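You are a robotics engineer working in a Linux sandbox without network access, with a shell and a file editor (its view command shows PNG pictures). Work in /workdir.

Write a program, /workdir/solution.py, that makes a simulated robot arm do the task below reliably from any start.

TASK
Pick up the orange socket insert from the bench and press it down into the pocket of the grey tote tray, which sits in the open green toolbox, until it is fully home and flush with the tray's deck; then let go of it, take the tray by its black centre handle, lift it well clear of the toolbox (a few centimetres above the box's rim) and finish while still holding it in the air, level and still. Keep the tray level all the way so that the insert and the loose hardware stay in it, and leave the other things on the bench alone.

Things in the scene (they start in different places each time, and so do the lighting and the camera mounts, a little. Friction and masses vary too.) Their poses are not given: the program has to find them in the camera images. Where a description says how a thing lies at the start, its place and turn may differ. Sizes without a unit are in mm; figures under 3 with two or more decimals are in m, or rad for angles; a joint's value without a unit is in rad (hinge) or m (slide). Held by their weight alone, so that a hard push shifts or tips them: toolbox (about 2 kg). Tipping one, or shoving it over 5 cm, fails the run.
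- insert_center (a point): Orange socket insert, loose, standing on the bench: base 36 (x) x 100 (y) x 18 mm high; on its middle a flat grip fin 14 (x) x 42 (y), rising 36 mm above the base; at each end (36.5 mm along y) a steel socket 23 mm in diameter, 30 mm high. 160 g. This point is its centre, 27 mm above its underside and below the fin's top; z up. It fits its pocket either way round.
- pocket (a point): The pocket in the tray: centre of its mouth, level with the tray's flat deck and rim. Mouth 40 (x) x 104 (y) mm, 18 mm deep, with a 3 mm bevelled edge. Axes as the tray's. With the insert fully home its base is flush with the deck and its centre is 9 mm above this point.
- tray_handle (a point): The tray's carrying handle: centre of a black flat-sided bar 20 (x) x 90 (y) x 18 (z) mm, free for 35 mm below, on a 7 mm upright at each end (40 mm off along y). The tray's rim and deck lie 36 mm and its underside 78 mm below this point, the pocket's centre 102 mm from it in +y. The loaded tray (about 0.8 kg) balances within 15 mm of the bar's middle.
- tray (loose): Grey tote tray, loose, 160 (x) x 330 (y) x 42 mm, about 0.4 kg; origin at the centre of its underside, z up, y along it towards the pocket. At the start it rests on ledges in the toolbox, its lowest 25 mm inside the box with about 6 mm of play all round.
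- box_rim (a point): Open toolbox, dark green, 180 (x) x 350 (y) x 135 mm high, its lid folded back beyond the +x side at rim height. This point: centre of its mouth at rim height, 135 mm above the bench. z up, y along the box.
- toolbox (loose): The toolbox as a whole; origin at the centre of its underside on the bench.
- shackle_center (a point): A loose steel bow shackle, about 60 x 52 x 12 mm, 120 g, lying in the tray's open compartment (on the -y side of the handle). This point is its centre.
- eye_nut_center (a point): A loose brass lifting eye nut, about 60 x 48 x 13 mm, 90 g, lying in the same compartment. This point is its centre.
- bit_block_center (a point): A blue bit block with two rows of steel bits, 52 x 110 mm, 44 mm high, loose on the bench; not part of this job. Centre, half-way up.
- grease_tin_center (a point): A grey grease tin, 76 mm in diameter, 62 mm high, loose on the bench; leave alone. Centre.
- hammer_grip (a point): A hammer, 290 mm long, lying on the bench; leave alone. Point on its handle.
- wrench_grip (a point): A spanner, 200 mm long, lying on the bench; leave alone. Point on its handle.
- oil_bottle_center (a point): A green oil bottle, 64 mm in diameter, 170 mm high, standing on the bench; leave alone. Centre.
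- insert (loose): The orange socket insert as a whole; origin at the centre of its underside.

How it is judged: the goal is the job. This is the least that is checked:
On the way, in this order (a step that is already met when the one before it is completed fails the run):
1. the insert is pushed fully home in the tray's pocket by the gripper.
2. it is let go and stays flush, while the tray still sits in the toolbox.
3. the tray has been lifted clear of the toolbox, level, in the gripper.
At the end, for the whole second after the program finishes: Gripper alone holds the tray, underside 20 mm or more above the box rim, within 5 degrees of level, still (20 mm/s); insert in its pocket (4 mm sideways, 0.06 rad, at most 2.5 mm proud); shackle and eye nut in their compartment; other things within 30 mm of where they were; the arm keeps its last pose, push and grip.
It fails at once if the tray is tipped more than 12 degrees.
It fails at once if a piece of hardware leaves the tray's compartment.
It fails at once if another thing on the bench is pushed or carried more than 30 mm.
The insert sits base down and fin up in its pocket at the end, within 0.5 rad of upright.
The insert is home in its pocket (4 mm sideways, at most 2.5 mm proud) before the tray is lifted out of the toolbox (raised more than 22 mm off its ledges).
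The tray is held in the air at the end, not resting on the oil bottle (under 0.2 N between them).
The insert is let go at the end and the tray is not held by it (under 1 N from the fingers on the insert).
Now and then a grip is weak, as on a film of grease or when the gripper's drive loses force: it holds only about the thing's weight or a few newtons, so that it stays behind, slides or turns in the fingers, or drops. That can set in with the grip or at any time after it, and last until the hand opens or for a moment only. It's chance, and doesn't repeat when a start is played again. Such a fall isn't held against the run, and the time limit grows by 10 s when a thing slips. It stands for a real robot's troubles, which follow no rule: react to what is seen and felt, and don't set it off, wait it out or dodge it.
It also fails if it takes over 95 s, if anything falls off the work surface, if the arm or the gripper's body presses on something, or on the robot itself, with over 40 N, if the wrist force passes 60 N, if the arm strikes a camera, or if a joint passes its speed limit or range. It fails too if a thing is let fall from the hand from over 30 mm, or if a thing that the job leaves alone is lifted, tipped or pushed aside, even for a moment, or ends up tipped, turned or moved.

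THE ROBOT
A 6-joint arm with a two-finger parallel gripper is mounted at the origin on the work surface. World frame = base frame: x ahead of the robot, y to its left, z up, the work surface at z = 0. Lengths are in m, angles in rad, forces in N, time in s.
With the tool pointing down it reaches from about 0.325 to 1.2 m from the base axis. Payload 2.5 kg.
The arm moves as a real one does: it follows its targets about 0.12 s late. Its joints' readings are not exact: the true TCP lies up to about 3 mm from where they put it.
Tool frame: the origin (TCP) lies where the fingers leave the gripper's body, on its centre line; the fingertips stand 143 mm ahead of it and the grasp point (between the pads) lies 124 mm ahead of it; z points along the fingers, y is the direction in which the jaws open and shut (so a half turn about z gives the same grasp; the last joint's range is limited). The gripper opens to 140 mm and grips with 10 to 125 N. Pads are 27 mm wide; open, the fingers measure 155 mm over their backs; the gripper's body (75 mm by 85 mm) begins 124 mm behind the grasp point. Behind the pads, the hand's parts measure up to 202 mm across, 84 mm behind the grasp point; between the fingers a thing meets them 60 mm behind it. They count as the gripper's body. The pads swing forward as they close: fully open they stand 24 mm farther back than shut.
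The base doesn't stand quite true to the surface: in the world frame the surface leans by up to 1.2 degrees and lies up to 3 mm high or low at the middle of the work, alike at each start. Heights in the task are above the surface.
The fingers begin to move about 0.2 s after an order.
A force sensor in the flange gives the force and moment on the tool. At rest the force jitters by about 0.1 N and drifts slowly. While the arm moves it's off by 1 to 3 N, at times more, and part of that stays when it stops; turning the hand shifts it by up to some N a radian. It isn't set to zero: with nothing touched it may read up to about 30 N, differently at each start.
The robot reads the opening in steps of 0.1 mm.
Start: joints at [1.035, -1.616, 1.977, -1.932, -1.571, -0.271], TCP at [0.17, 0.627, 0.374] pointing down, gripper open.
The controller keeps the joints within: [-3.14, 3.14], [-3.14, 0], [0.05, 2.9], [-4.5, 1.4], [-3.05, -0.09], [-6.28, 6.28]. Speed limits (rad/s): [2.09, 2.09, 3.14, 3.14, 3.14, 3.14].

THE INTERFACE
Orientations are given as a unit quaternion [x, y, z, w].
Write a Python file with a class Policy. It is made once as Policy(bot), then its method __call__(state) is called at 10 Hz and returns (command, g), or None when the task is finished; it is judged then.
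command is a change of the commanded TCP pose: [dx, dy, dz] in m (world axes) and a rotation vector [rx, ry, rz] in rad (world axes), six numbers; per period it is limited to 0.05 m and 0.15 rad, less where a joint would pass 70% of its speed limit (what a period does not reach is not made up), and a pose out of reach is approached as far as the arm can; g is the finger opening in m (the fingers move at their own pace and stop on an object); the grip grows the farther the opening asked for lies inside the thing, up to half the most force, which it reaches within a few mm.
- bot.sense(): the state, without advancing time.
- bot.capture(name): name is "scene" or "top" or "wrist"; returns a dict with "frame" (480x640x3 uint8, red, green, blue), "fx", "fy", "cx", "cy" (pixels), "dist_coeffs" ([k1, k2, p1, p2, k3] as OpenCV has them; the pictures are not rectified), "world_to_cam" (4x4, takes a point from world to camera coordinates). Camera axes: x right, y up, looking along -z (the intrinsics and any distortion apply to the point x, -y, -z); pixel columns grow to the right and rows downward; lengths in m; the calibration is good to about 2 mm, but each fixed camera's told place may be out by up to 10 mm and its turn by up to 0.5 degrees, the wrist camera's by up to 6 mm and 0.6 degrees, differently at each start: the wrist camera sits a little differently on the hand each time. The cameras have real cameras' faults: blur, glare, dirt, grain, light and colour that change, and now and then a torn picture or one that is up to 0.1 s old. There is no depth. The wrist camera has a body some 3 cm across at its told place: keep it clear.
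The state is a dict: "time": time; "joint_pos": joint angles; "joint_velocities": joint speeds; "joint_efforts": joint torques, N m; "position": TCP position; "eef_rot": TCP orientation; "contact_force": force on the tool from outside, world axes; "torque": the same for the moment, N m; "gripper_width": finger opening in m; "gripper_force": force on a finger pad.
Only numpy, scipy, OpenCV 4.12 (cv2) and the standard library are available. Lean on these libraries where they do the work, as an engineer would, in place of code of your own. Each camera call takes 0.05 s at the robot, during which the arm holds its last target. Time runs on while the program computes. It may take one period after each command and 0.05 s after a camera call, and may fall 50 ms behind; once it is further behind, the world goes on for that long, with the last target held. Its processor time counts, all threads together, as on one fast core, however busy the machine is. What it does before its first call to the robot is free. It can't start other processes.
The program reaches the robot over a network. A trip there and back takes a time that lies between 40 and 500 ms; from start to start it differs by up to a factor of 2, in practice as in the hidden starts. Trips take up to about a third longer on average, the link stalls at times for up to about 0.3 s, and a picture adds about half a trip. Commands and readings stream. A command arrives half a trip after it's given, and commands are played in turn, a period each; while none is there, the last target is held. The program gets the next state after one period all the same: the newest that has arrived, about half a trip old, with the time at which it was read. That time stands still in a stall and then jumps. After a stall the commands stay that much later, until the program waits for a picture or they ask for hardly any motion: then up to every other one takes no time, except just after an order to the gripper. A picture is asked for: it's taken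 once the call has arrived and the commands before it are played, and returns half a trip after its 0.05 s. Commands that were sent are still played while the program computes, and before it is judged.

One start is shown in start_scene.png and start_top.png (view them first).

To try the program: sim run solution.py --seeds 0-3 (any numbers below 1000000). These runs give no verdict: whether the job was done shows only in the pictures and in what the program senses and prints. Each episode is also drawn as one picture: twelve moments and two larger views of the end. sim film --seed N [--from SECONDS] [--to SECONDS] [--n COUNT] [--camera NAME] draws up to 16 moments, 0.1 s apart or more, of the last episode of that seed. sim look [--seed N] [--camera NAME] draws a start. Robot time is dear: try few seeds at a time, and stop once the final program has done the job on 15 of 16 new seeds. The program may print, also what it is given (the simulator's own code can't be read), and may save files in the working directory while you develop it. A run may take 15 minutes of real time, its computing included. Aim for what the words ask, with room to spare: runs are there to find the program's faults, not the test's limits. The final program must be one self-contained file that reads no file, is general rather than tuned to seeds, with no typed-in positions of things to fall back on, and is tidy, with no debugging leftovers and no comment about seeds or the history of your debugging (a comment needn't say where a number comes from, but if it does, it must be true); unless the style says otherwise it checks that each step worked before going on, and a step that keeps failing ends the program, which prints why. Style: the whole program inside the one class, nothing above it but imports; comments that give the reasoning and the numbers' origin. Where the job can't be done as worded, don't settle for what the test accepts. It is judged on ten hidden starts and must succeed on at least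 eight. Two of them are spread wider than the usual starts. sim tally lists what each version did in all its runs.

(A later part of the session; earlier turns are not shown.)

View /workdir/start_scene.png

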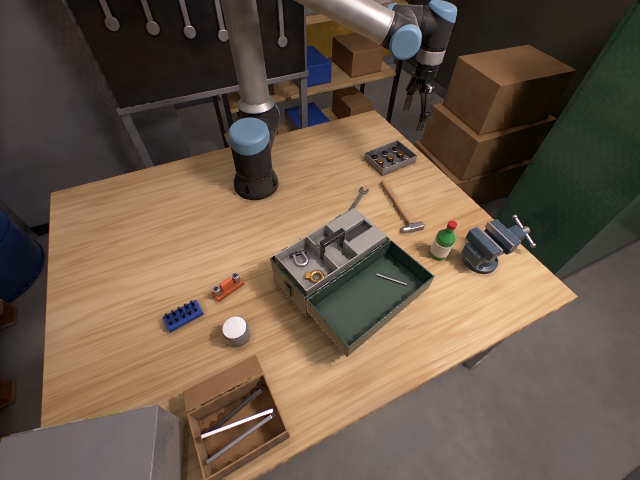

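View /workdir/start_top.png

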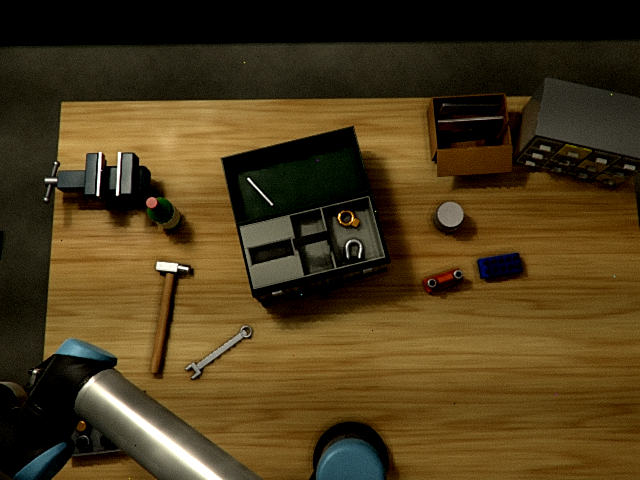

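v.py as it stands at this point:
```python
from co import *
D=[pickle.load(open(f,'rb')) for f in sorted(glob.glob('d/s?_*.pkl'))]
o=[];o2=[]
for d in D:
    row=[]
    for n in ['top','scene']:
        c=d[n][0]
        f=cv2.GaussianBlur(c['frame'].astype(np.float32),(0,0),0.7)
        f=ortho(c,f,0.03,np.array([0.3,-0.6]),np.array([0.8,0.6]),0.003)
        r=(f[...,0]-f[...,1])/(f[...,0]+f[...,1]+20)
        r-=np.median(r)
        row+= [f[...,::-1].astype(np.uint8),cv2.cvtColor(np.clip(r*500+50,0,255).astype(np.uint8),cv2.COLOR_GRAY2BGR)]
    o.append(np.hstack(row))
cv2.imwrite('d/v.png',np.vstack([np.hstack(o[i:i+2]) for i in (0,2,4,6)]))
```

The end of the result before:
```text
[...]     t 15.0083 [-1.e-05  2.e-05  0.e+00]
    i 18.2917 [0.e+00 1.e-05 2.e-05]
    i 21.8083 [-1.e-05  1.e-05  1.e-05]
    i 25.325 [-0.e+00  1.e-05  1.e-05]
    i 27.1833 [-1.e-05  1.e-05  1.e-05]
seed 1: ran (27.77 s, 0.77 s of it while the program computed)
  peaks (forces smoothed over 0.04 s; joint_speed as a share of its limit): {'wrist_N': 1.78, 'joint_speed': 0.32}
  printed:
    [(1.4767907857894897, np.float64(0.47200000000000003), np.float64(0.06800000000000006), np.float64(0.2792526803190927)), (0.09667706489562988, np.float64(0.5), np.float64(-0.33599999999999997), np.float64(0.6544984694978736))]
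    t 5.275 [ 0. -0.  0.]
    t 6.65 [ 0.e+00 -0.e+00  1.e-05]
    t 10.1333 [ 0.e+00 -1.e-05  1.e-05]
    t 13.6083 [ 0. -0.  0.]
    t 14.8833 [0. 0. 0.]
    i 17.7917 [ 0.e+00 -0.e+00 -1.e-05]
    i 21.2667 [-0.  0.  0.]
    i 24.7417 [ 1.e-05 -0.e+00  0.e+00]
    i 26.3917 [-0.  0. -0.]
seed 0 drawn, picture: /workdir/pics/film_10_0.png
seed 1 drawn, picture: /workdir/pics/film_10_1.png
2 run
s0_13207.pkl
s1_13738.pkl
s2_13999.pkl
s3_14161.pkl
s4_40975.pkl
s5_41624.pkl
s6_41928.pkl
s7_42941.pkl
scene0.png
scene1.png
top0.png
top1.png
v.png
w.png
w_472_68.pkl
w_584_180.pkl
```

```bash
cd /workdir; cat > v.py <<'E'
import pickle,sys,cv2,numpy as np
d=pickle.load(open(sys.argv[1],'rb'));im=[p['frame'][...,::-1] for p in d['pics']]
while len(im)%3: im.append(im[0]*0)
cv2.imwrite(sys.argv[2],np.vstack([np.hstack(im[i:i+3]) for i in range(0,len(im),3)]))
E
python3 v.py d/w_472_68.pkl d/a.png;python3 v.py d/w_584_180.pkl d/b.png
```

View /workdir/d/a.png

View /workdir/d/b.png

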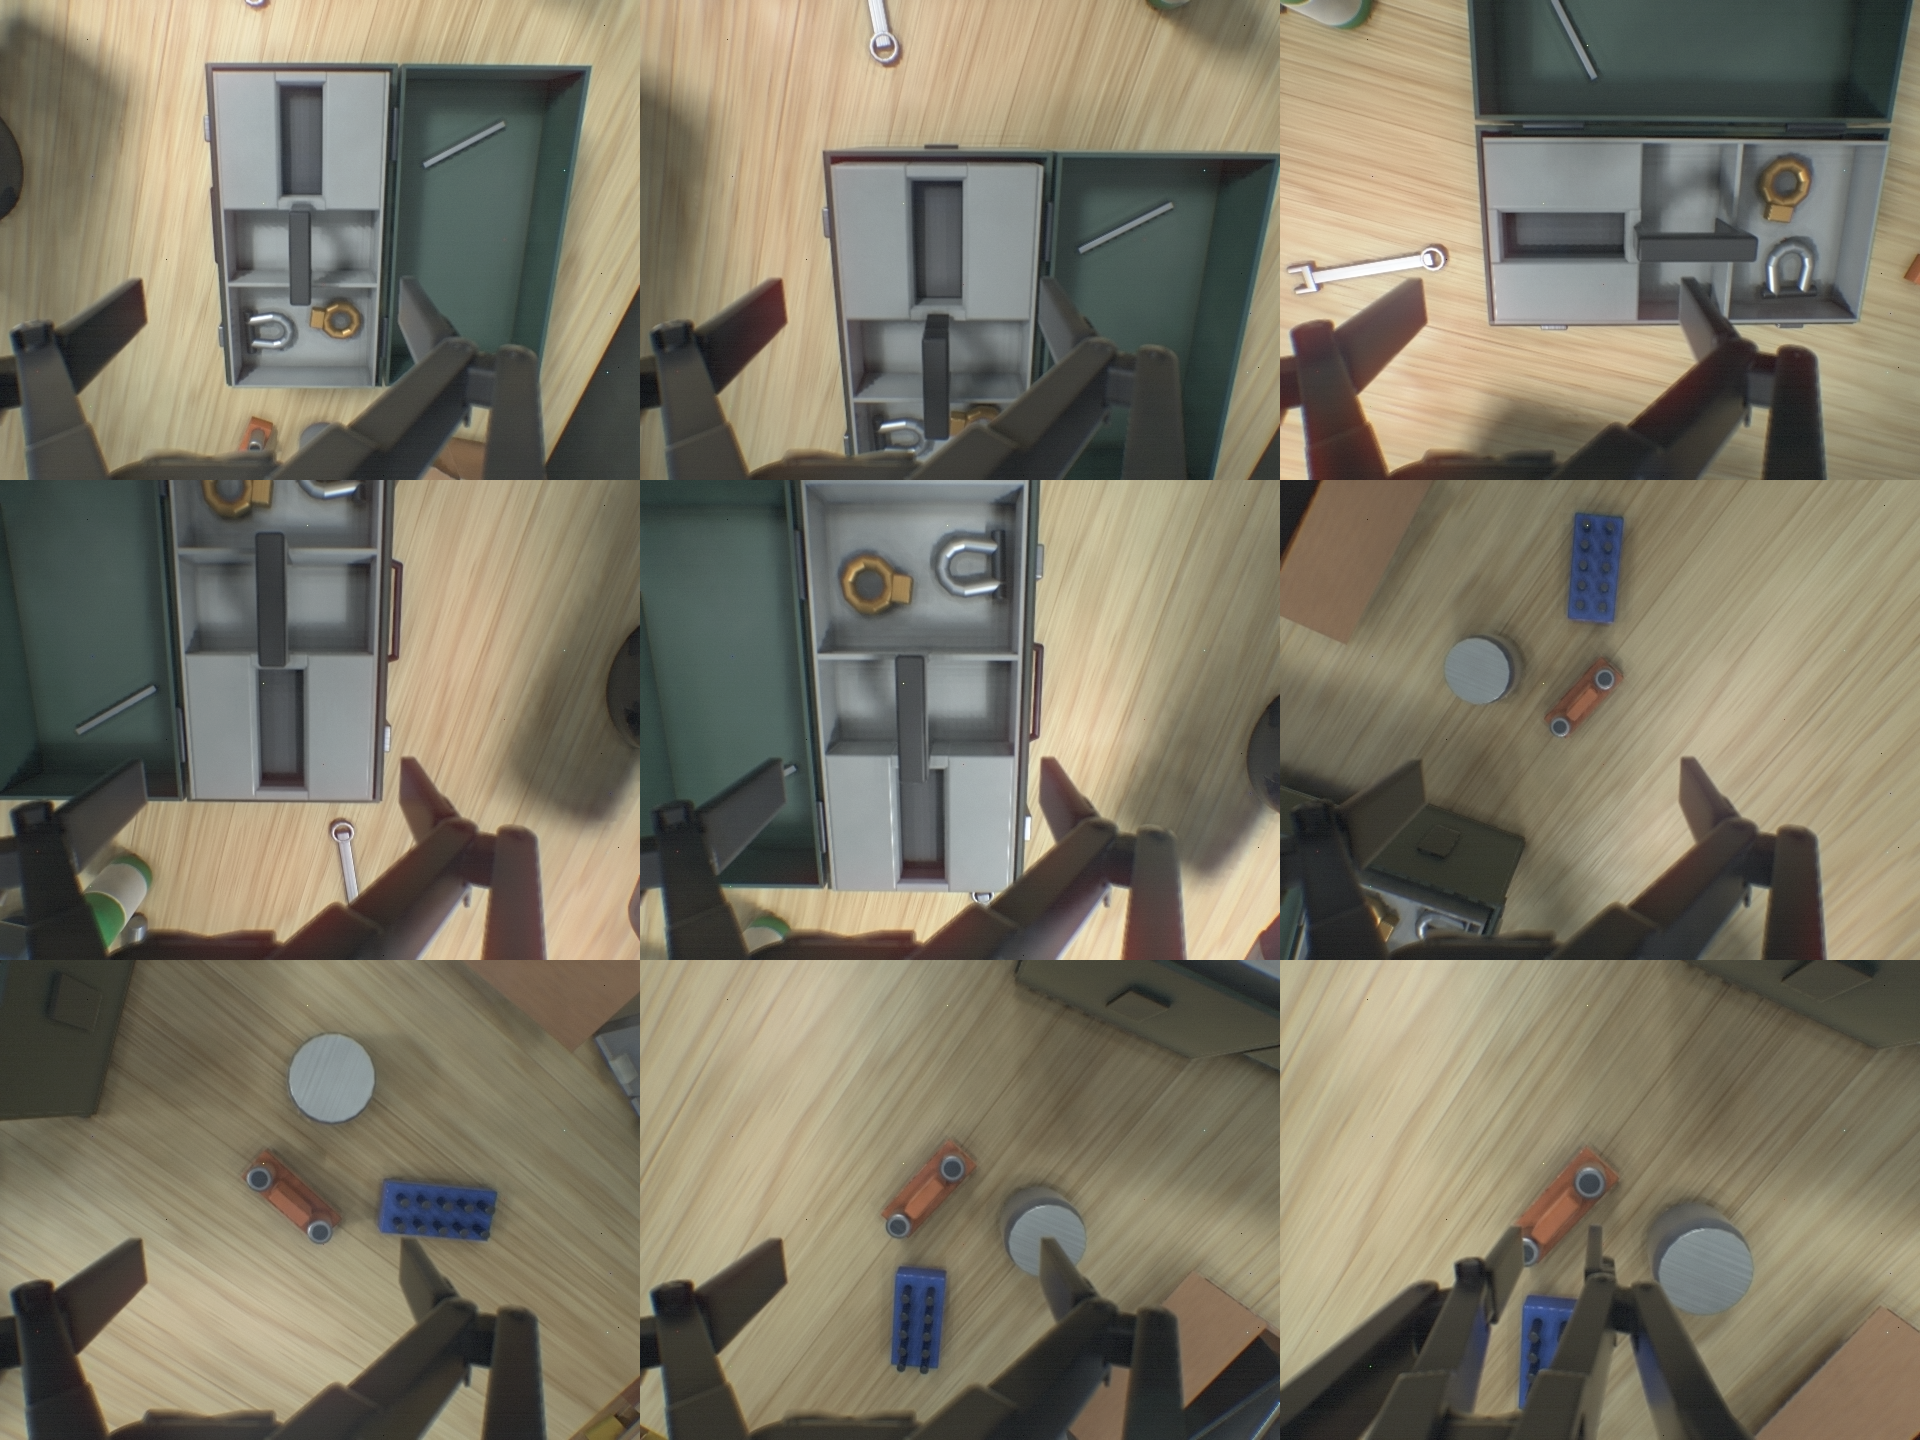

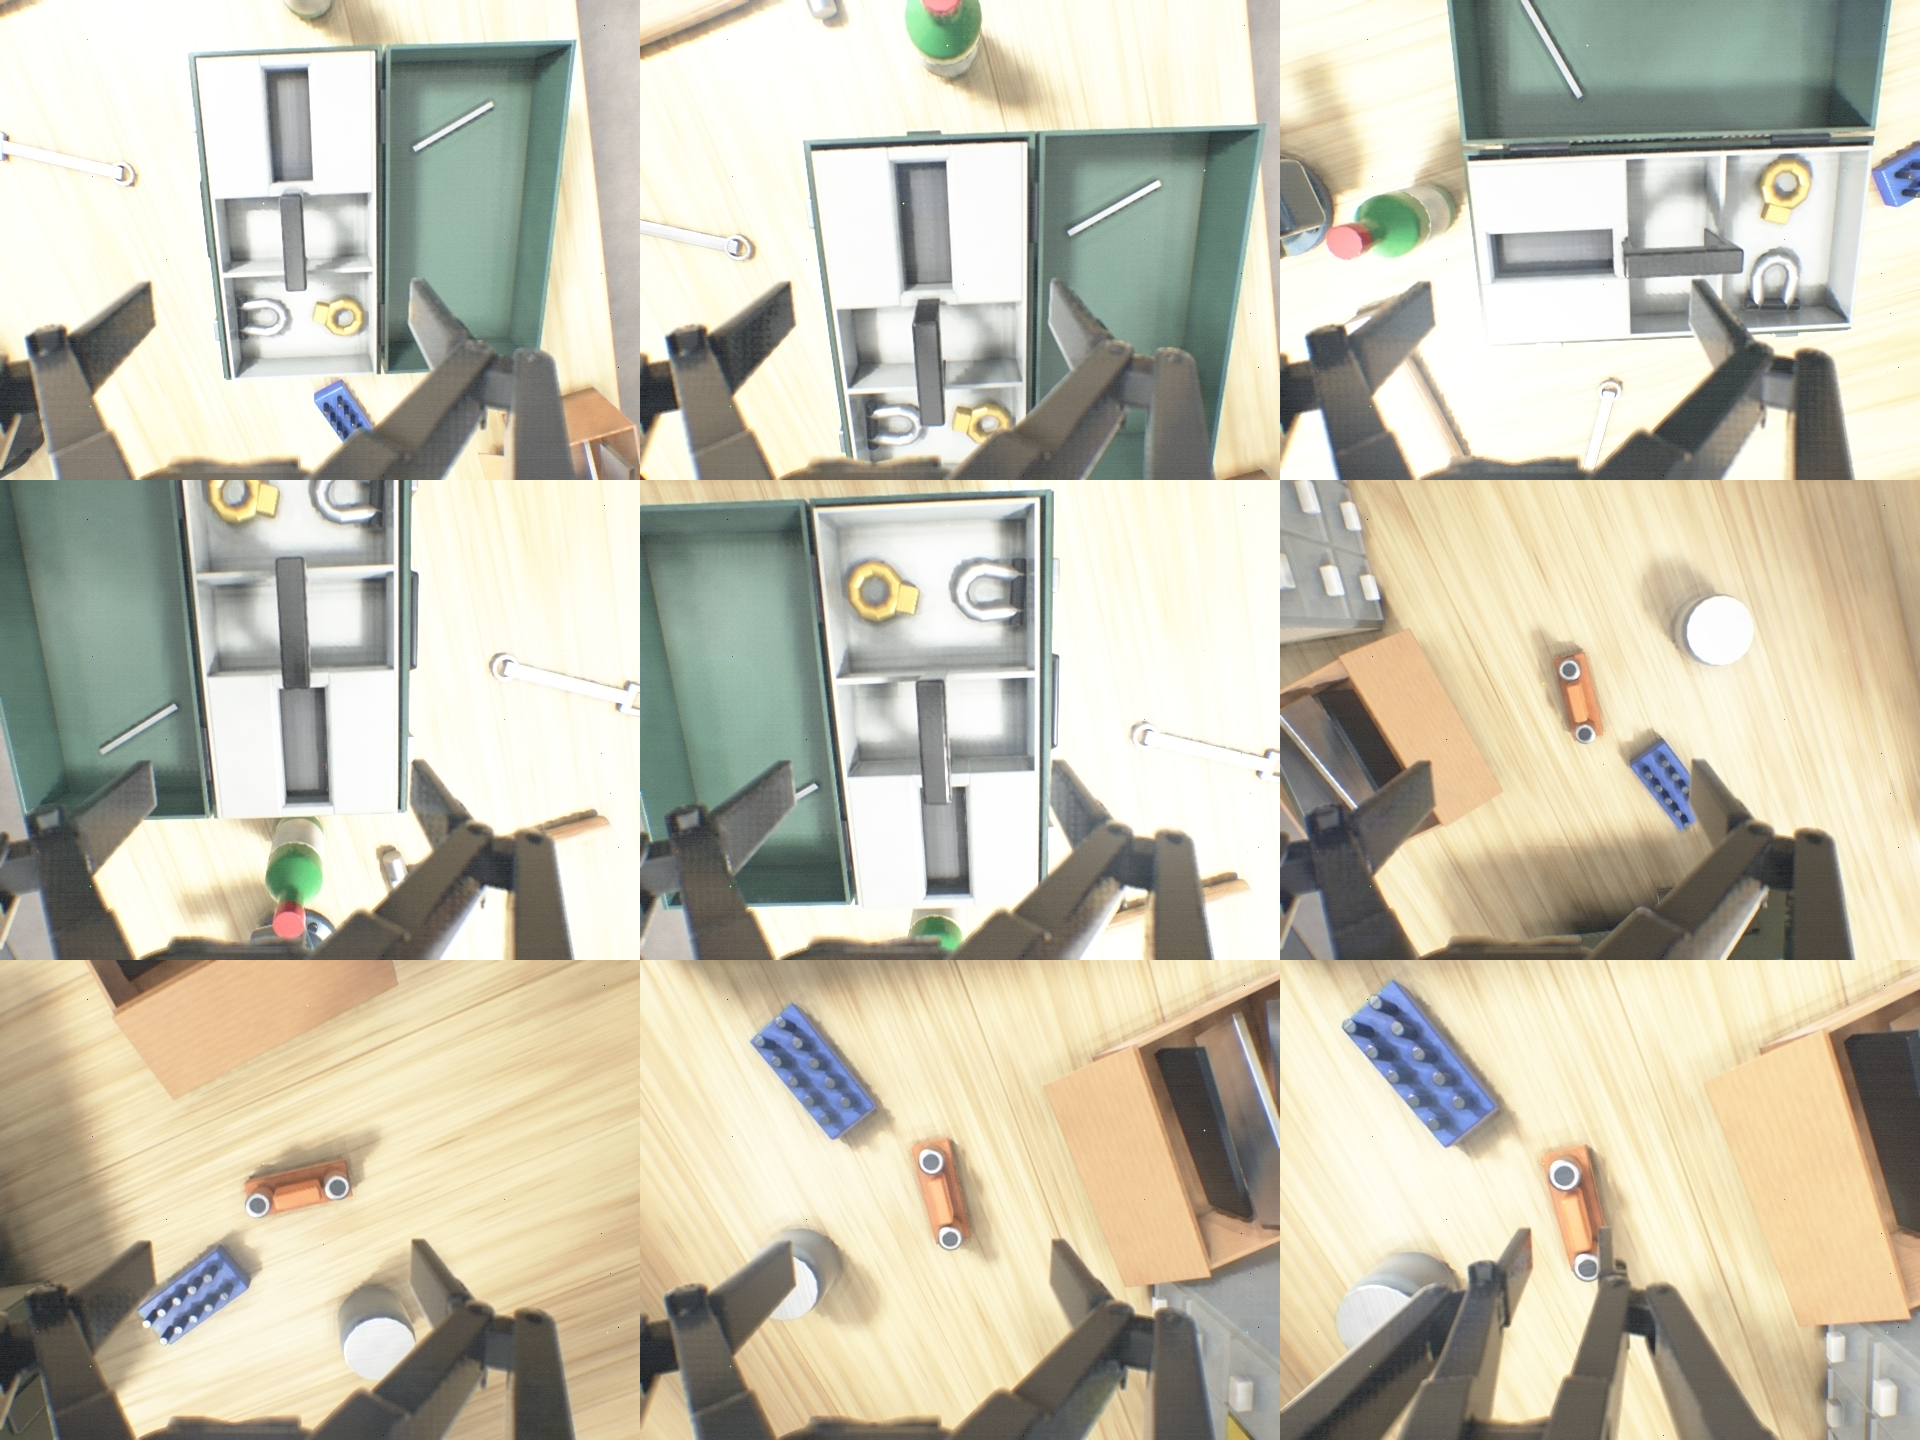

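```bash
cd /workdir; cat > v2.py <<'E'
import pickle,sys,cv2,numpy as np
a=pickle.load(open('d/w_472_68.pkl','rb'))['pics'];b=pickle.load(open('d/w_584_180.pkl','rb'))['pics']
def z(p,x,y,w,h,k): return cv2.resize(p['frame'][y:y+h,x:x+w,::-1],None,fx=k,fy=k,interpolation=cv2.INTER_CUBIC)
cv2.imwrite('d/a.png',np.vstack([np.hstack([z(a[1],170,130,250,240,3),z(b[1],160,110,250,240,3)]),np.hstack([z(a[8],210,170,150,144,5),z(b[6],220,160,150,144,5)])]))
E
python3 v2.py
```

View /workdir/d/a.png

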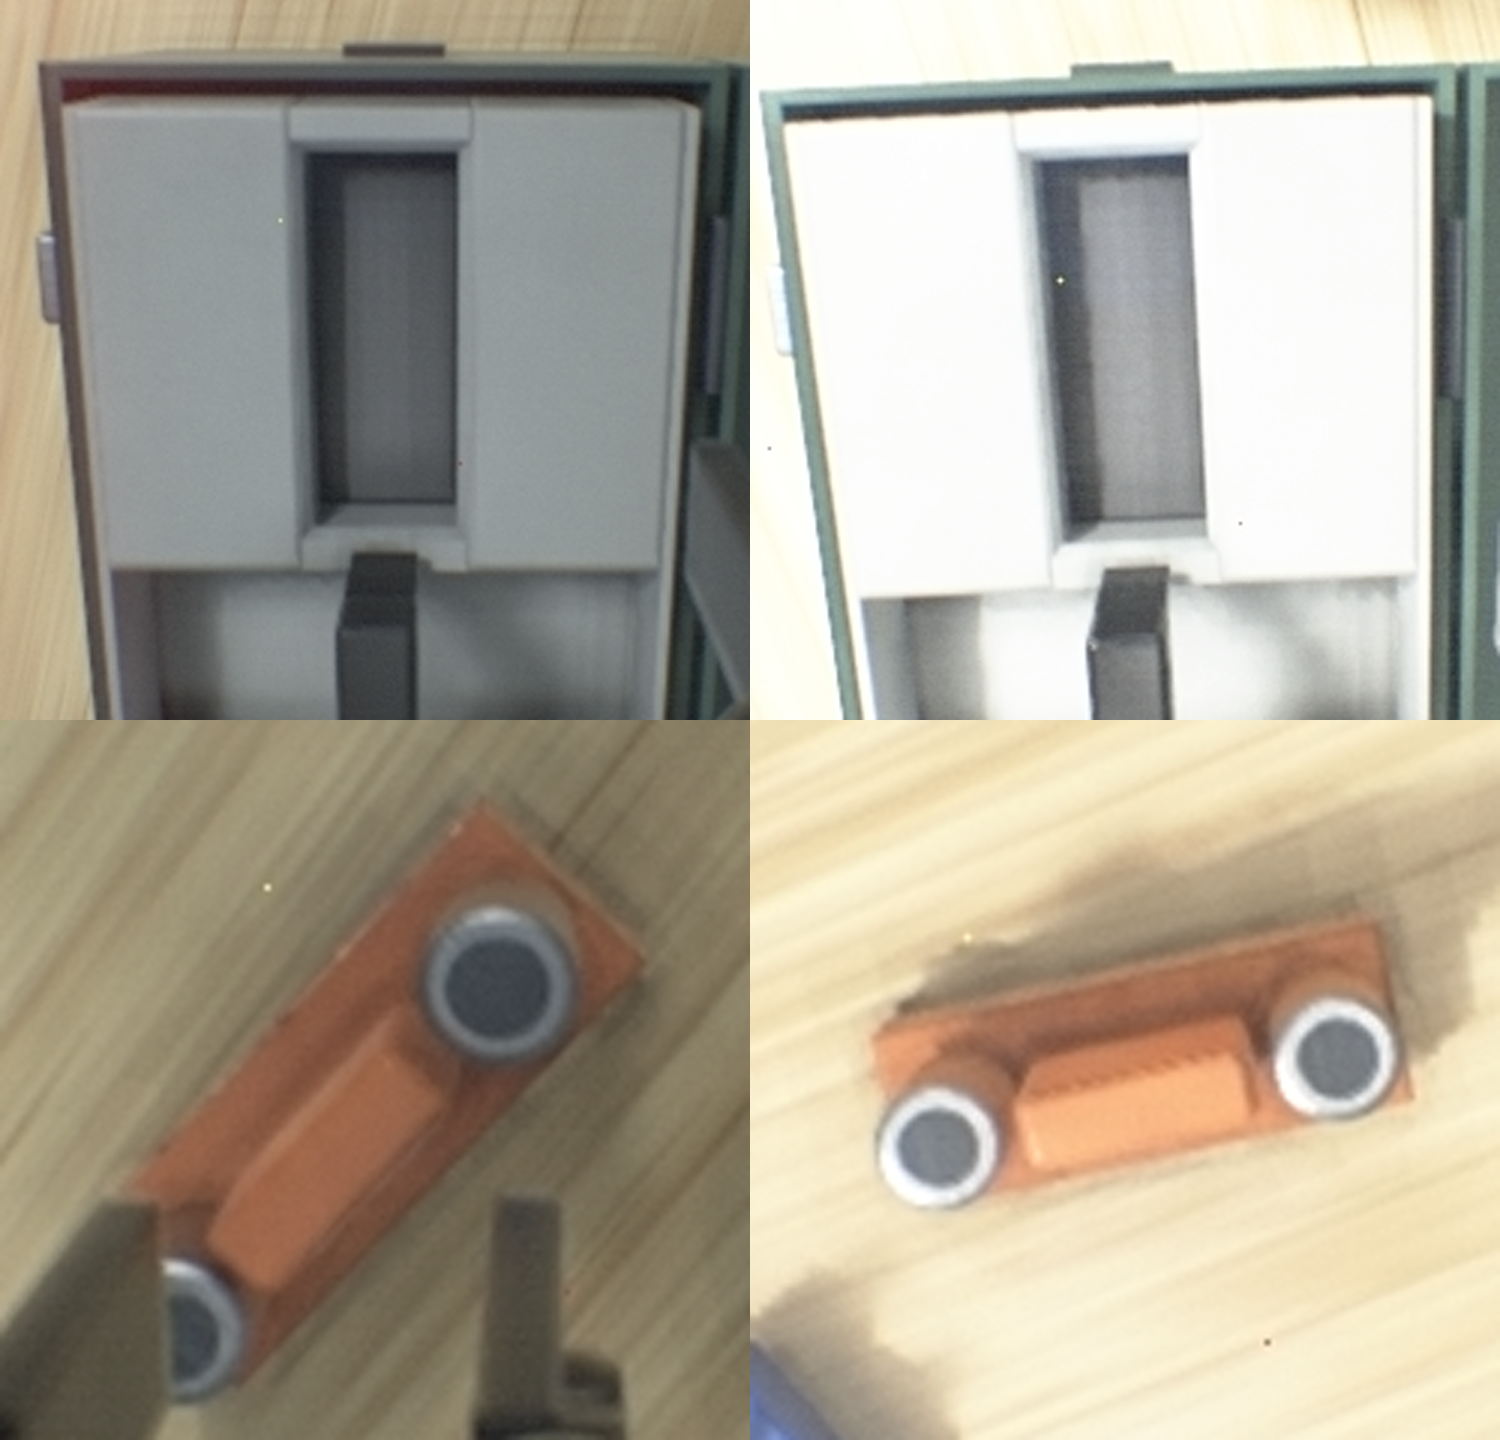

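```bash
cd /workdir; cat > vis.py <<'E'
from types import SimpleNamespace
import cv2
import numpy as np
from scipy.optimize import least_squares
from scipy.spatial.transform import Rotation


class Policy:
    # ------------------------------------------------------------------ geometry

    @staticmethod
    def pose(xyz=(0, 0, 0), rotvec=(0, 0, 0)):
        T = np.eye(4)
        T[:3, :3] = cv2.Rodrigues(np.array(rotvec, float))[0]
        T[:3, 3] = xyz
        return T

    @staticmethod
    def apply(T, points):
        return points @ T[:3, :3].T + T[:3, 3]

    @staticmethod
    def project(shot, to_cam, points):
        q = (points @ to_cam[:3, :3].T + to_cam[:3, 3]) * [1, -1, -1]
        x, y = q[..., 0] / q[..., 2], q[..., 1] / q[..., 2]
        k1, k2, p1, p2, k3 = shot["dist_coeffs"]
        r2 = x * x + y * y
        radial = 1 + r2 * (k1 + r2 * (k2 + r2 * k3))
        u = x * radial + 2 * p1 * x * y + p2 * (r2 + 2 * x * x)
        v = y * radial + 2 * p2 * x * y + p1 * (r2 + 2 * y * y)
        return np.stack([shot["fx"] * u + shot["cx"], shot["fy"] * v + shot["cy"]], -1)

    def prepare(self, shot):
        rgb = cv2.GaussianBlur(shot["frame"].astype(np.float32), (0, 0), 0.8)
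        shot["grey"] = rgb.mean(2)
        shot["red"] = (rgb[..., 0] - rgb[..., 1]) / (rgb[..., 0] + rgb[..., 1] + 20)
        shot["world_to_cam"] = np.asarray(shot["world_to_cam"], float)
        return shot

    def plan_view(self, shot, channel, frame, z, half, step):
        X, Y = np.meshgrid(*(np.arange(-round(h / step), round(h / step) + 1) * step for h in half))
        to_cam = (self.mount if "tool" in shot else np.eye(4)) @ shot["world_to_cam"] @ frame
        uv = self.project(shot, to_cam, np.dstack([X, Y, np.full_like(X, z)])).astype(np.float32)
        return cv2.remap(shot[channel], uv[..., 0], uv[..., 1], cv2.INTER_LINEAR, borderMode=cv2.BORDER_REPLICATE)

    def match(self, layers, radius, step, yaws):
        n = round(radius / step)
        X, Y = np.meshgrid(*[np.arange(-n, n + 1) * step * 1000] * 2)
        best = np.full(layers[0][0].shape, -np.inf, np.float32)
        best_yaw = np.zeros_like(best)
        for yaw in yaws:
            x, y = X * np.cos(yaw) + Y * np.sin(yaw), Y * np.cos(yaw) - X * np.sin(yaw)
            score = 0
            for image, pattern in layers:
                kernel = pattern(x, y)
                kernel = np.nan_to_num(kernel - np.nanmean(kernel)).astype(np.float32)
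                score = score + cv2.filter2D(image, -1, 2 * kernel / np.abs(kernel).sum(), borderType=cv2.BORDER_REPLICATE)
            best_yaw[score > best] = yaw
            best = np.maximum(best, score)
        _, score, _, (col, row) = cv2.minMaxLoc(best)
        xy = (np.array([col, row]) - np.array(best.shape[::-1]) // 2) * step
        return self.pose([*xy, 0], [0, 0, best_yaw[row, col]]), score

    @staticmethod
    def toolbox_pattern(x, y):
        return np.select([(abs(x) < 20) & (y > -45) & (y < 154), (abs(x) < 80) & (y > 48) & (y < 165),
                          (abs(x) < 80) & (abs(y) < 165), (x > -95) & (x < 270) & (abs(y) < 177),
                          (x > -115) & (x < 300) & (abs(y) < 205)], [-2, 2, 0, -1, 1], np.nan)

    @staticmethod
    def tray_pattern(x, y):
        return np.select([(abs(x) < 20) & (abs(y - 102) < 52), (abs(x) < 80) & (y > 45) & (y < 165),
                          (abs(x) < 70) & (abs(y) < 155), (abs(x) < 80) & (abs(y) < 165),
                          (abs(x) < 90) & (abs(y) < 175)], [-1, 1, np.nan, 1, -1], np.nan)

    @staticmethod
    def insert_pattern(x, y):
        return np.select([np.hypot(x, abs(y) - 36.5) < 11.5, (abs(x) < 18) & (abs(y) < 24),
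                          (abs(x) < 18) & (abs(y) < 50), (abs(x) < 36) & (abs(y) < 68)], [0, 2, 1, 0], np.nan)

    @staticmethod
    def socket_pattern(x, y):
        r = np.hypot(x, abs(y) - 36.5)
        return np.select([r < 7.5, r < 11.5], [0, 1], np.nan)

    # edges: rows of point (3), outward direction (3), sign of the change going outward, channel
    @staticmethod
    def rectangle(hx, hy, cy, z_inside, z_outside, eye, sign, channel, spacing):
        rows = []
        for axis, side in ((0, 1), (0, -1), (1, 1), (1, -1)):
            half, centre = np.array([hx, hy]), np.array([0, cy])
            z = z_inside if side * (eye[axis] - centre[axis]) < half[axis] else z_outside
            if z is None:
                continue
            reach = half[1 - axis] - 3
            for along in np.linspace(-reach, reach, round(2 * reach / spacing) + 1):
                p, out = centre.astype(float), np.zeros(2)
                p[axis] += side * half[axis]
                p[1 - axis] += along
                out[axis] = side
                rows.append([*p / 1000, z / 1000, *out, sign, channel])
        return rows

    def tray_edges(self, eye):
        rim = self.rectangle(80, 165, 0, 42, None, eye, -1, 0, 8)
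        handle = [r for r in self.rectangle(10, 45, 0, 87, 69, eye, 1, 0, 5) if r[3] != 0]
        pocket = self.rectangle(20, 52, 102, 24, 39, eye, 1, 0, 4)
        return np.array(rim + handle + pocket)

    def insert_edges(self, eye):
        base = self.rectangle(18, 50, 0, 18, 0, eye, -1, 1, 5)
        turn = np.linspace(0, 2 * np.pi, 24, endpoint=False)
        r = self.DISC
        discs = [[r * np.cos(a), y + r * np.sin(a), self.SZ, np.cos(a), np.sin(a), 1, 0] for y in (-0.0365, 0.0365) for a in turn]
        return np.array(base + discs)
    DISC=0.0078;SZ=0.048

    def find_edges(self, shot, body, reach):
        to_cam = self.mount @ shot["world_to_cam"] @ body.pose
        edges = body.edges(np.linalg.inv(to_cam)[:3, 3] * 1000)
        points, out = edges[:, :3], np.c_[edges[:, 3:5], np.zeros(len(edges))]
        uv = self.project(shot, to_cam, points)
        along = self.project(shot, to_cam, points + 1e-3 * np.cross(out, [0, 0, 1])) - uv
        along /= np.linalg.norm(along, axis=1, keepdims=True)
        normal = along[:, ::-1] * [1, -1]
        normal *= np.sign(np.sum(normal * (self.project(shot, to_cam, points + 1e-3 * out) - uv), 1))[:, None]
        u, v = uv.T
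        visible = (abs(u - 320) < 310) & (v > 10) & ((v < 255) | (shot["open"] & (u > 175) & (u < 380) & (v < 400)))
        s = np.arange(-reach - 1, reach + 1.1, 0.5)
        profile = 0
        for shift in (-1, 0, 1):
            grid = (uv[:, None] + s[:, None] * normal[:, None] + shift * along[:, None]).astype(np.float32)
            grey, red = (cv2.remap(shot[c], grid[..., 0], grid[..., 1], cv2.INTER_CUBIC) for c in ("grey", "red"))
            profile = profile + np.where(edges[:, 6:] == 0, grey, 200 * red) / 3
        slope = (profile[:, 2:] - profile[:, :-2]) * edges[:, 5:6]
        peak = (slope[:, 1:-1] >= slope[:, :-2]) & (slope[:, 1:-1] > slope[:, 2:])
        k = np.argmax(peak * slope[:, 1:-1] * np.exp(-0.5 * (s[2:-2] / reach) ** 2), 1)
        i = np.arange(len(k))
        a, b, c = slope[i, k], slope[i, k + 1], slope[i, k + 2]
        found = visible & peak[i, k] & (b > 2.5)
        offset = s[k + 2] + 0.25 * (a - c) / np.minimum(a - 2 * b + c, -1e-6)
        return SimpleNamespace(shot=shot, points=points[found], normal=normal[found], expected=max(visible.sum(), 1),
                               uv=(uv + offset[:, None] * normal)[found], weight=np.where(edges[found, 6] == 0, 1, 0.5))

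    def misfit(self, seen, mount, pose):
        uv = self.project(seen.shot, mount @ seen.shot["world_to_cam"] @ pose, seen.points)
        return np.sum((uv - seen.uv) * seen.normal, 1) * seen.weight

    def body(self, edges, pose, sigma):
        return SimpleNamespace(edges=edges, prior=pose, pose=pose, sigma=np.array(sigma), x=np.zeros(6), seen=[])

    def adjust(self, bodies, calibrate):
        sigma = np.concatenate([b.sigma for b in bodies] + [self.MOUNT_SIGMA] * calibrate)
        def unpack(x):
            x = (x * sigma).reshape(-1, 6)
            mount = self.pose(x[-1, :3], x[-1, 3:]) if calibrate else self.mount
            return mount, [b.prior @ self.pose(v[:3], v[3:]) for b, v in zip(bodies, x)]
        def residuals(x):
            mount, poses = unpack(x)
            r = np.concatenate([self.misfit(s, mount, T) for b, T in zip(bodies, poses) for s in b.seen])
            return np.r_[0.5 * np.sign(r) * np.sqrt(np.log1p((r / 0.7) ** 2)), x]
        x = np.concatenate([b.x for b in bodies] + [self.mount_x] * calibrate)
        x = least_squares(residuals, x, method="lm", max_nfev=12 * (len(x) + 1), ftol=1e-4).x
        self.mount, poses = unpack(x)
        for b, T, v in zip(bodies, poses, x.reshape(-1, 6)):
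            b.pose, b.x = T, v
        if calibrate:
            self.mount_x = x[-6:]
    MOUNT_SIGMA = np.array([0.003] * 3 + [0.005] * 3)

    def track(self, body, shot, others=(), calibrate=False, reaches=(8, 4, 2)):
        body.seen.append(None)
        for reach in reaches:
            body.seen[-1] = self.find_edges(shot, body, reach)
            self.adjust([body, *others], calibrate)
        seen = body.seen[-1]
        return np.sum(abs(self.misfit(seen, self.mount, body.pose)) < 1) / seen.expected
E
cat > t1.py <<'E'
from vis import *
import pickle,time
np.set_printoptions(precision=2,suppress=True,linewidth=150)
def draw(P,b,s,k=2):
    im=cv2.resize(s.shot['frame'][...,::-1],None,fx=k,fy=k,interpolation=cv2.INTER_CUBIC)
    r=P.misfit(s,P.mount,b.pose);uv=P.project(s.shot,P.mount@s.shot['world_to_cam']@b.pose,s.points)
    for q,e in zip(uv,r): cv2.circle(im,tuple(((q+.5)*k-.5).round().astype(int).tolist()),2,(0,255,0) if abs(e)<.5 else (0,255,255) if abs(e)<1 else (0,0,255),-1)
    return im
if __name__=='__main__':
  for f in ['d/w_472_68.pkl','d/w_584_180.pkl']:
    d=pickle.load(open(f,'rb'));P=Policy();P.mount=np.eye(4);P.mount_x=np.zeros(6)
    sh=[P.prepare(p) for p in d['pics']]
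    for s in sh: s['tool']=1;s['open']=s['st']['gripper_width']>0.13
    t,i=d['co'];F=P.pose([t[1],t[2],0.11],[0,0,t[3]]);t0=time.process_time()
    m,sc=P.match([(np.log(P.plan_view(sh[0],'grey',F,0.042,(0.13,0.21),0.002)+12),P.tray_pattern)],0.2,0.002,np.radians(np.arange(-8,8.1,1)))
    print(sc,m[:2,3],time.process_time()-t0)
    tr=P.body(P.tray_edges,F@m,[.02,.02,.006,.015,.015,.1])
    for s in sh[:5]:
        t0=time.process_time();q=P.track(tr,s,calibrate=True);print(round(q,2),tr.pose[:3,3]*1e3,np.degrees(tr.pose[:2,2]),P.mount_x*P.MOUNT_SIGMA*1e3,round(time.process_time()-t0,2))
    F=tr.pose@P.pose([0,0,-0.11]);c=P.apply(np.linalg.inv(F),np.array([i[1],i[2],0]));F=F@P.pose([c[0],c[1],0]);t0=time.process_time()
    red=P.plan_view(sh[5],'red',F,0.025,(.1,.1),0.002);g=np.log(P.plan_view(sh[5],'grey',F,0.048,(.1,.1),0.002)+12)
    m,sc=P.match([(4*red,P.insert_pattern),(g,P.socket_pattern)],0.078,0.002,np.radians(np.arange(-90,90,3)));print(sc,m[:2,3],time.process_time()-t0)
    ins=P.body(P.insert_edges,F@m,[.02,.02,.004,.005,.005,.2])
    for s in sh[5:]:
        t0=time.process_time();q=P.track(ins,s,[tr],True,(5,3,2));print(round(q,2),ins.pose[:3,3]*1e3,(ins.x*ins.sigma*1e3),P.mount_x*P.MOUNT_SIGMA*1e3,round(time.process_time()-t0,2))
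    for b in (tr,ins):
      for s in b.seen:
        r=P.misfit(s,P.mount,b.pose);p=s.points*1e3;z=p[:,2].round()
        print({int(k):(round(float(np.median(r[z==k])),2),round(float(np.std(r[z==k])),2),int((z==k).sum())) for k in np.unique(z)})
    cv2.imwrite(f[:-4]+'.png',np.vstack([np.hstack([draw(P,tr,tr.seen[1]),draw(P,tr,tr.seen[2])]),np.hstack([draw(P,ins,ins.seen[1],4)[500:1460,600:1880],draw(P,ins,ins.seen[3],4)[500:1460,600:1880]])]))
E
python3 t1.py
```

View /workdir/d/w_472_68.png

```text
0.42757904529571533 [ 0.   -0.02] 0.3248353449999999
0.79 [479.    49.59 109.38] [ 0.78 -0.69] [-0.01  0.05 -0.15  1.76  1.05  0.25] 0.05
0.79 [479.28  49.72 109.15] [ 0.74 -0.65] [-0.    0.06 -0.2   1.78  1.84  1.62] 0.06
0.68 [482.6   51.35 109.31] [ 0.47 -0.73] [-2.4  -0.79 -0.37  2.31  4.51  0.42] 0.13
0.87 [483.84  53.82 108.74] [ 0.32 -1.05] [-3.28 -1.15 -0.59 -1.66  6.73 -0.51] 0.15
0.88 [483.56  53.68 108.84] [ 0.2  -1.12] [-3.84 -1.09 -0.56 -1.48  4.69  2.81] 0.11
0.727142870426178 [-0.01  0.  ] 0.9110716990000003
0.95 [ 493.89 -336.51   -9.2 ] [-0.38  0.89 -0.33 -0.08  0.21 -0.43] [-3.87 -1.05 -0.7  -1.49  4.6   2.83] 0.13
0.61 [ 494.02 -337.31   -7.38] [-0.19  0.13  1.5  -0.17 -0.48 -3.21] [-3.69 -1.24  0.09 -1.64  5.13  2.82] 0.2
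0.83 [ 494.35 -337.42   -6.84] [ 0.15  0.06  2.04 -0.41 -1.86 -2.47] [-3.95 -1.19  0.35 -2.02  4.41  2.98] 0.15
0.71 [ 494.35 -337.52   -6.9 ] [ 0.16 -0.04  1.99  0.04 -2.73 -1.28] [-4.11 -1.24  0.31 -1.89  3.97  3.06] 0.2
{24: (-0.95, 0.63, 68), 42: (-0.02, 0.19, 108), 69: (0.0, 0.13, 17), 87: (0.98, 0.17, 18)}
{24: (0.2, 1.24, 59), 39: (0.37, 0.05, 9), 42: (-0.05, 0.09, 35), 69: (0.38, 0.49, 13), 87: (1.0, 0.13, 10)}
{24: (-0.23, 1.13, 27), 39: (0.12, 0.06, 24), 42: (-0.45, 0.39, 58), 69: (0.47, 0.16, 13), 87: (2.11, 0.08, 2)}
{24: (-0.26, 0.24, 34), 39: (0.44, 0.3, 34), 42: (0.1, 0.1, 82), 69: (1.67, 1.39, 9), 87: (0.24, 0.21, 18)}
{24: (-0.02, 0.25, 34), 39: (0.12, 0.18, 29), 42: (-0.13, 0.15, 76), 69: (-0.57, 1.65, 5), 87: (0.47, 0.1, 18)}
{0: (0.15, 0.15, 27), 18: (0.02, 0.21, 22), 48: (0.41, 0.29, 48)}
{0: (1.34, 0.0, 1), 18: (0.11, 0.15, 20), 48: (0.43, 0.45, 48)}
{0: (0.44, 0.31, 25), 18: (-0.11, 0.11, 22), 48: (0.46, 0.5, 48)}
{0: (0.31, 0.24, 17), 18: (0.16, 0.12, 8), 48: (0.62, 0.57, 24)}
0.3978772759437561 [-0.   -0.01] 0.3129375679999997
0.76 [578.19 176.17 111.53] [ 1.07 -0.92] [-0.01 -0.08  0.38  1.07  2.44  0.62] 0.08
0.77 [579.6  174.7  111.06] [ 1.   -0.64] [ 0.03 -0.07  0.25  4.07  6.61  8.03] 0.12
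0.8 [579.69 178.8  111.19] [ 0.29 -0.56] [ 1.13 -3.51 -0.59  3.1   5.76  7.57] 0.13
0.84 [579.69 178.92 110.66] [ 0.1  -0.84] [ 1.37 -2.88 -0.56  1.39  6.39  6.62] 0.09
0.84 [579.76 178.93 110.59] [ 0.09 -0.87] [ 1.55 -2.88 -0.58  1.24  7.04  5.52] 0.07
0.8097636103630066 [0. 0.] 0.912670018
0.95 [ 612.07 -300.37   -7.61] [ 0.1   0.51 -0.87 -0.04 -0.03 16.6 ] [ 1.55 -2.8  -0.96  1.27  7.03  5.51] 0.15
0.66 [ 611.43 -301.18   -5.79] [-0.37 -0.37  0.96  0.03 -0.59 16.95] [ 1.68 -2.89 -0.15  0.87  7.4   5.51] 0.23
0.81 [ 611.17 -301.14   -6.01] [-0.64 -0.39  0.74 -0.14  0.02 16.1 ] [ 2.02 -2.87 -0.26  0.85  8.44  5.33] 0.17
0.83 [ 611.03 -301.17   -6.03] [-0.77 -0.45  0.72 -0.6   0.44 17.51] [ 2.04 -2.9  -0.28  0.9   8.54  5.31] 0.16
{24: (-1.45, 0.68, 38), 39: (0.22, 0.09, 25), 42: (-0.23, 0.2, 106), 69: (0.15, 0.5, 18), 87: (1.44, 0.26, 18)}
{24: (0.13, 1.12, 25), 39: (0.19, 0.13, 34), 42: (0.18, 0.29, 37), 69: (0.44, 1.36, 16), 87: (1.9, 0.12, 13)}
{24: (0.14, 0.17, 42), 39: (0.13, 0.08, 25), 42: (-0.01, 0.53, 36), 69: (0.14, 0.24, 12)}
{24: (-0.01, 0.2, 34), 39: (0.11, 0.36, 31), 42: (0.11, 0.38, 70), 69: (1.61, 0.29, 18), 87: (0.26, 0.18, 18)}
{24: (0.01, 0.12, 23), 39: (0.07, 0.12, 26), 42: (-0.12, 0.18, 78), 69: (1.82, 0.23, 16), 87: (0.35, 0.92, 18)}
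{0: (0.18, 0.14, 27), 18: (-0.25, 0.13, 22), 48: (0.58, 0.36, 48)}
{0: (-0.43, 0.53, 15), 18: (-0.05, 0.12, 20), 48: (0.65, 0.28, 48)}
{0: (0.2, 0.28, 27), 18: (-0.14, 0.13, 21), 48: (0.76, 0.36, 48)}
{0: (0.6, 0.36, 20), 18: (-0.22, 0.13, 10), 48: (0.89, 0.41, 24)}
```

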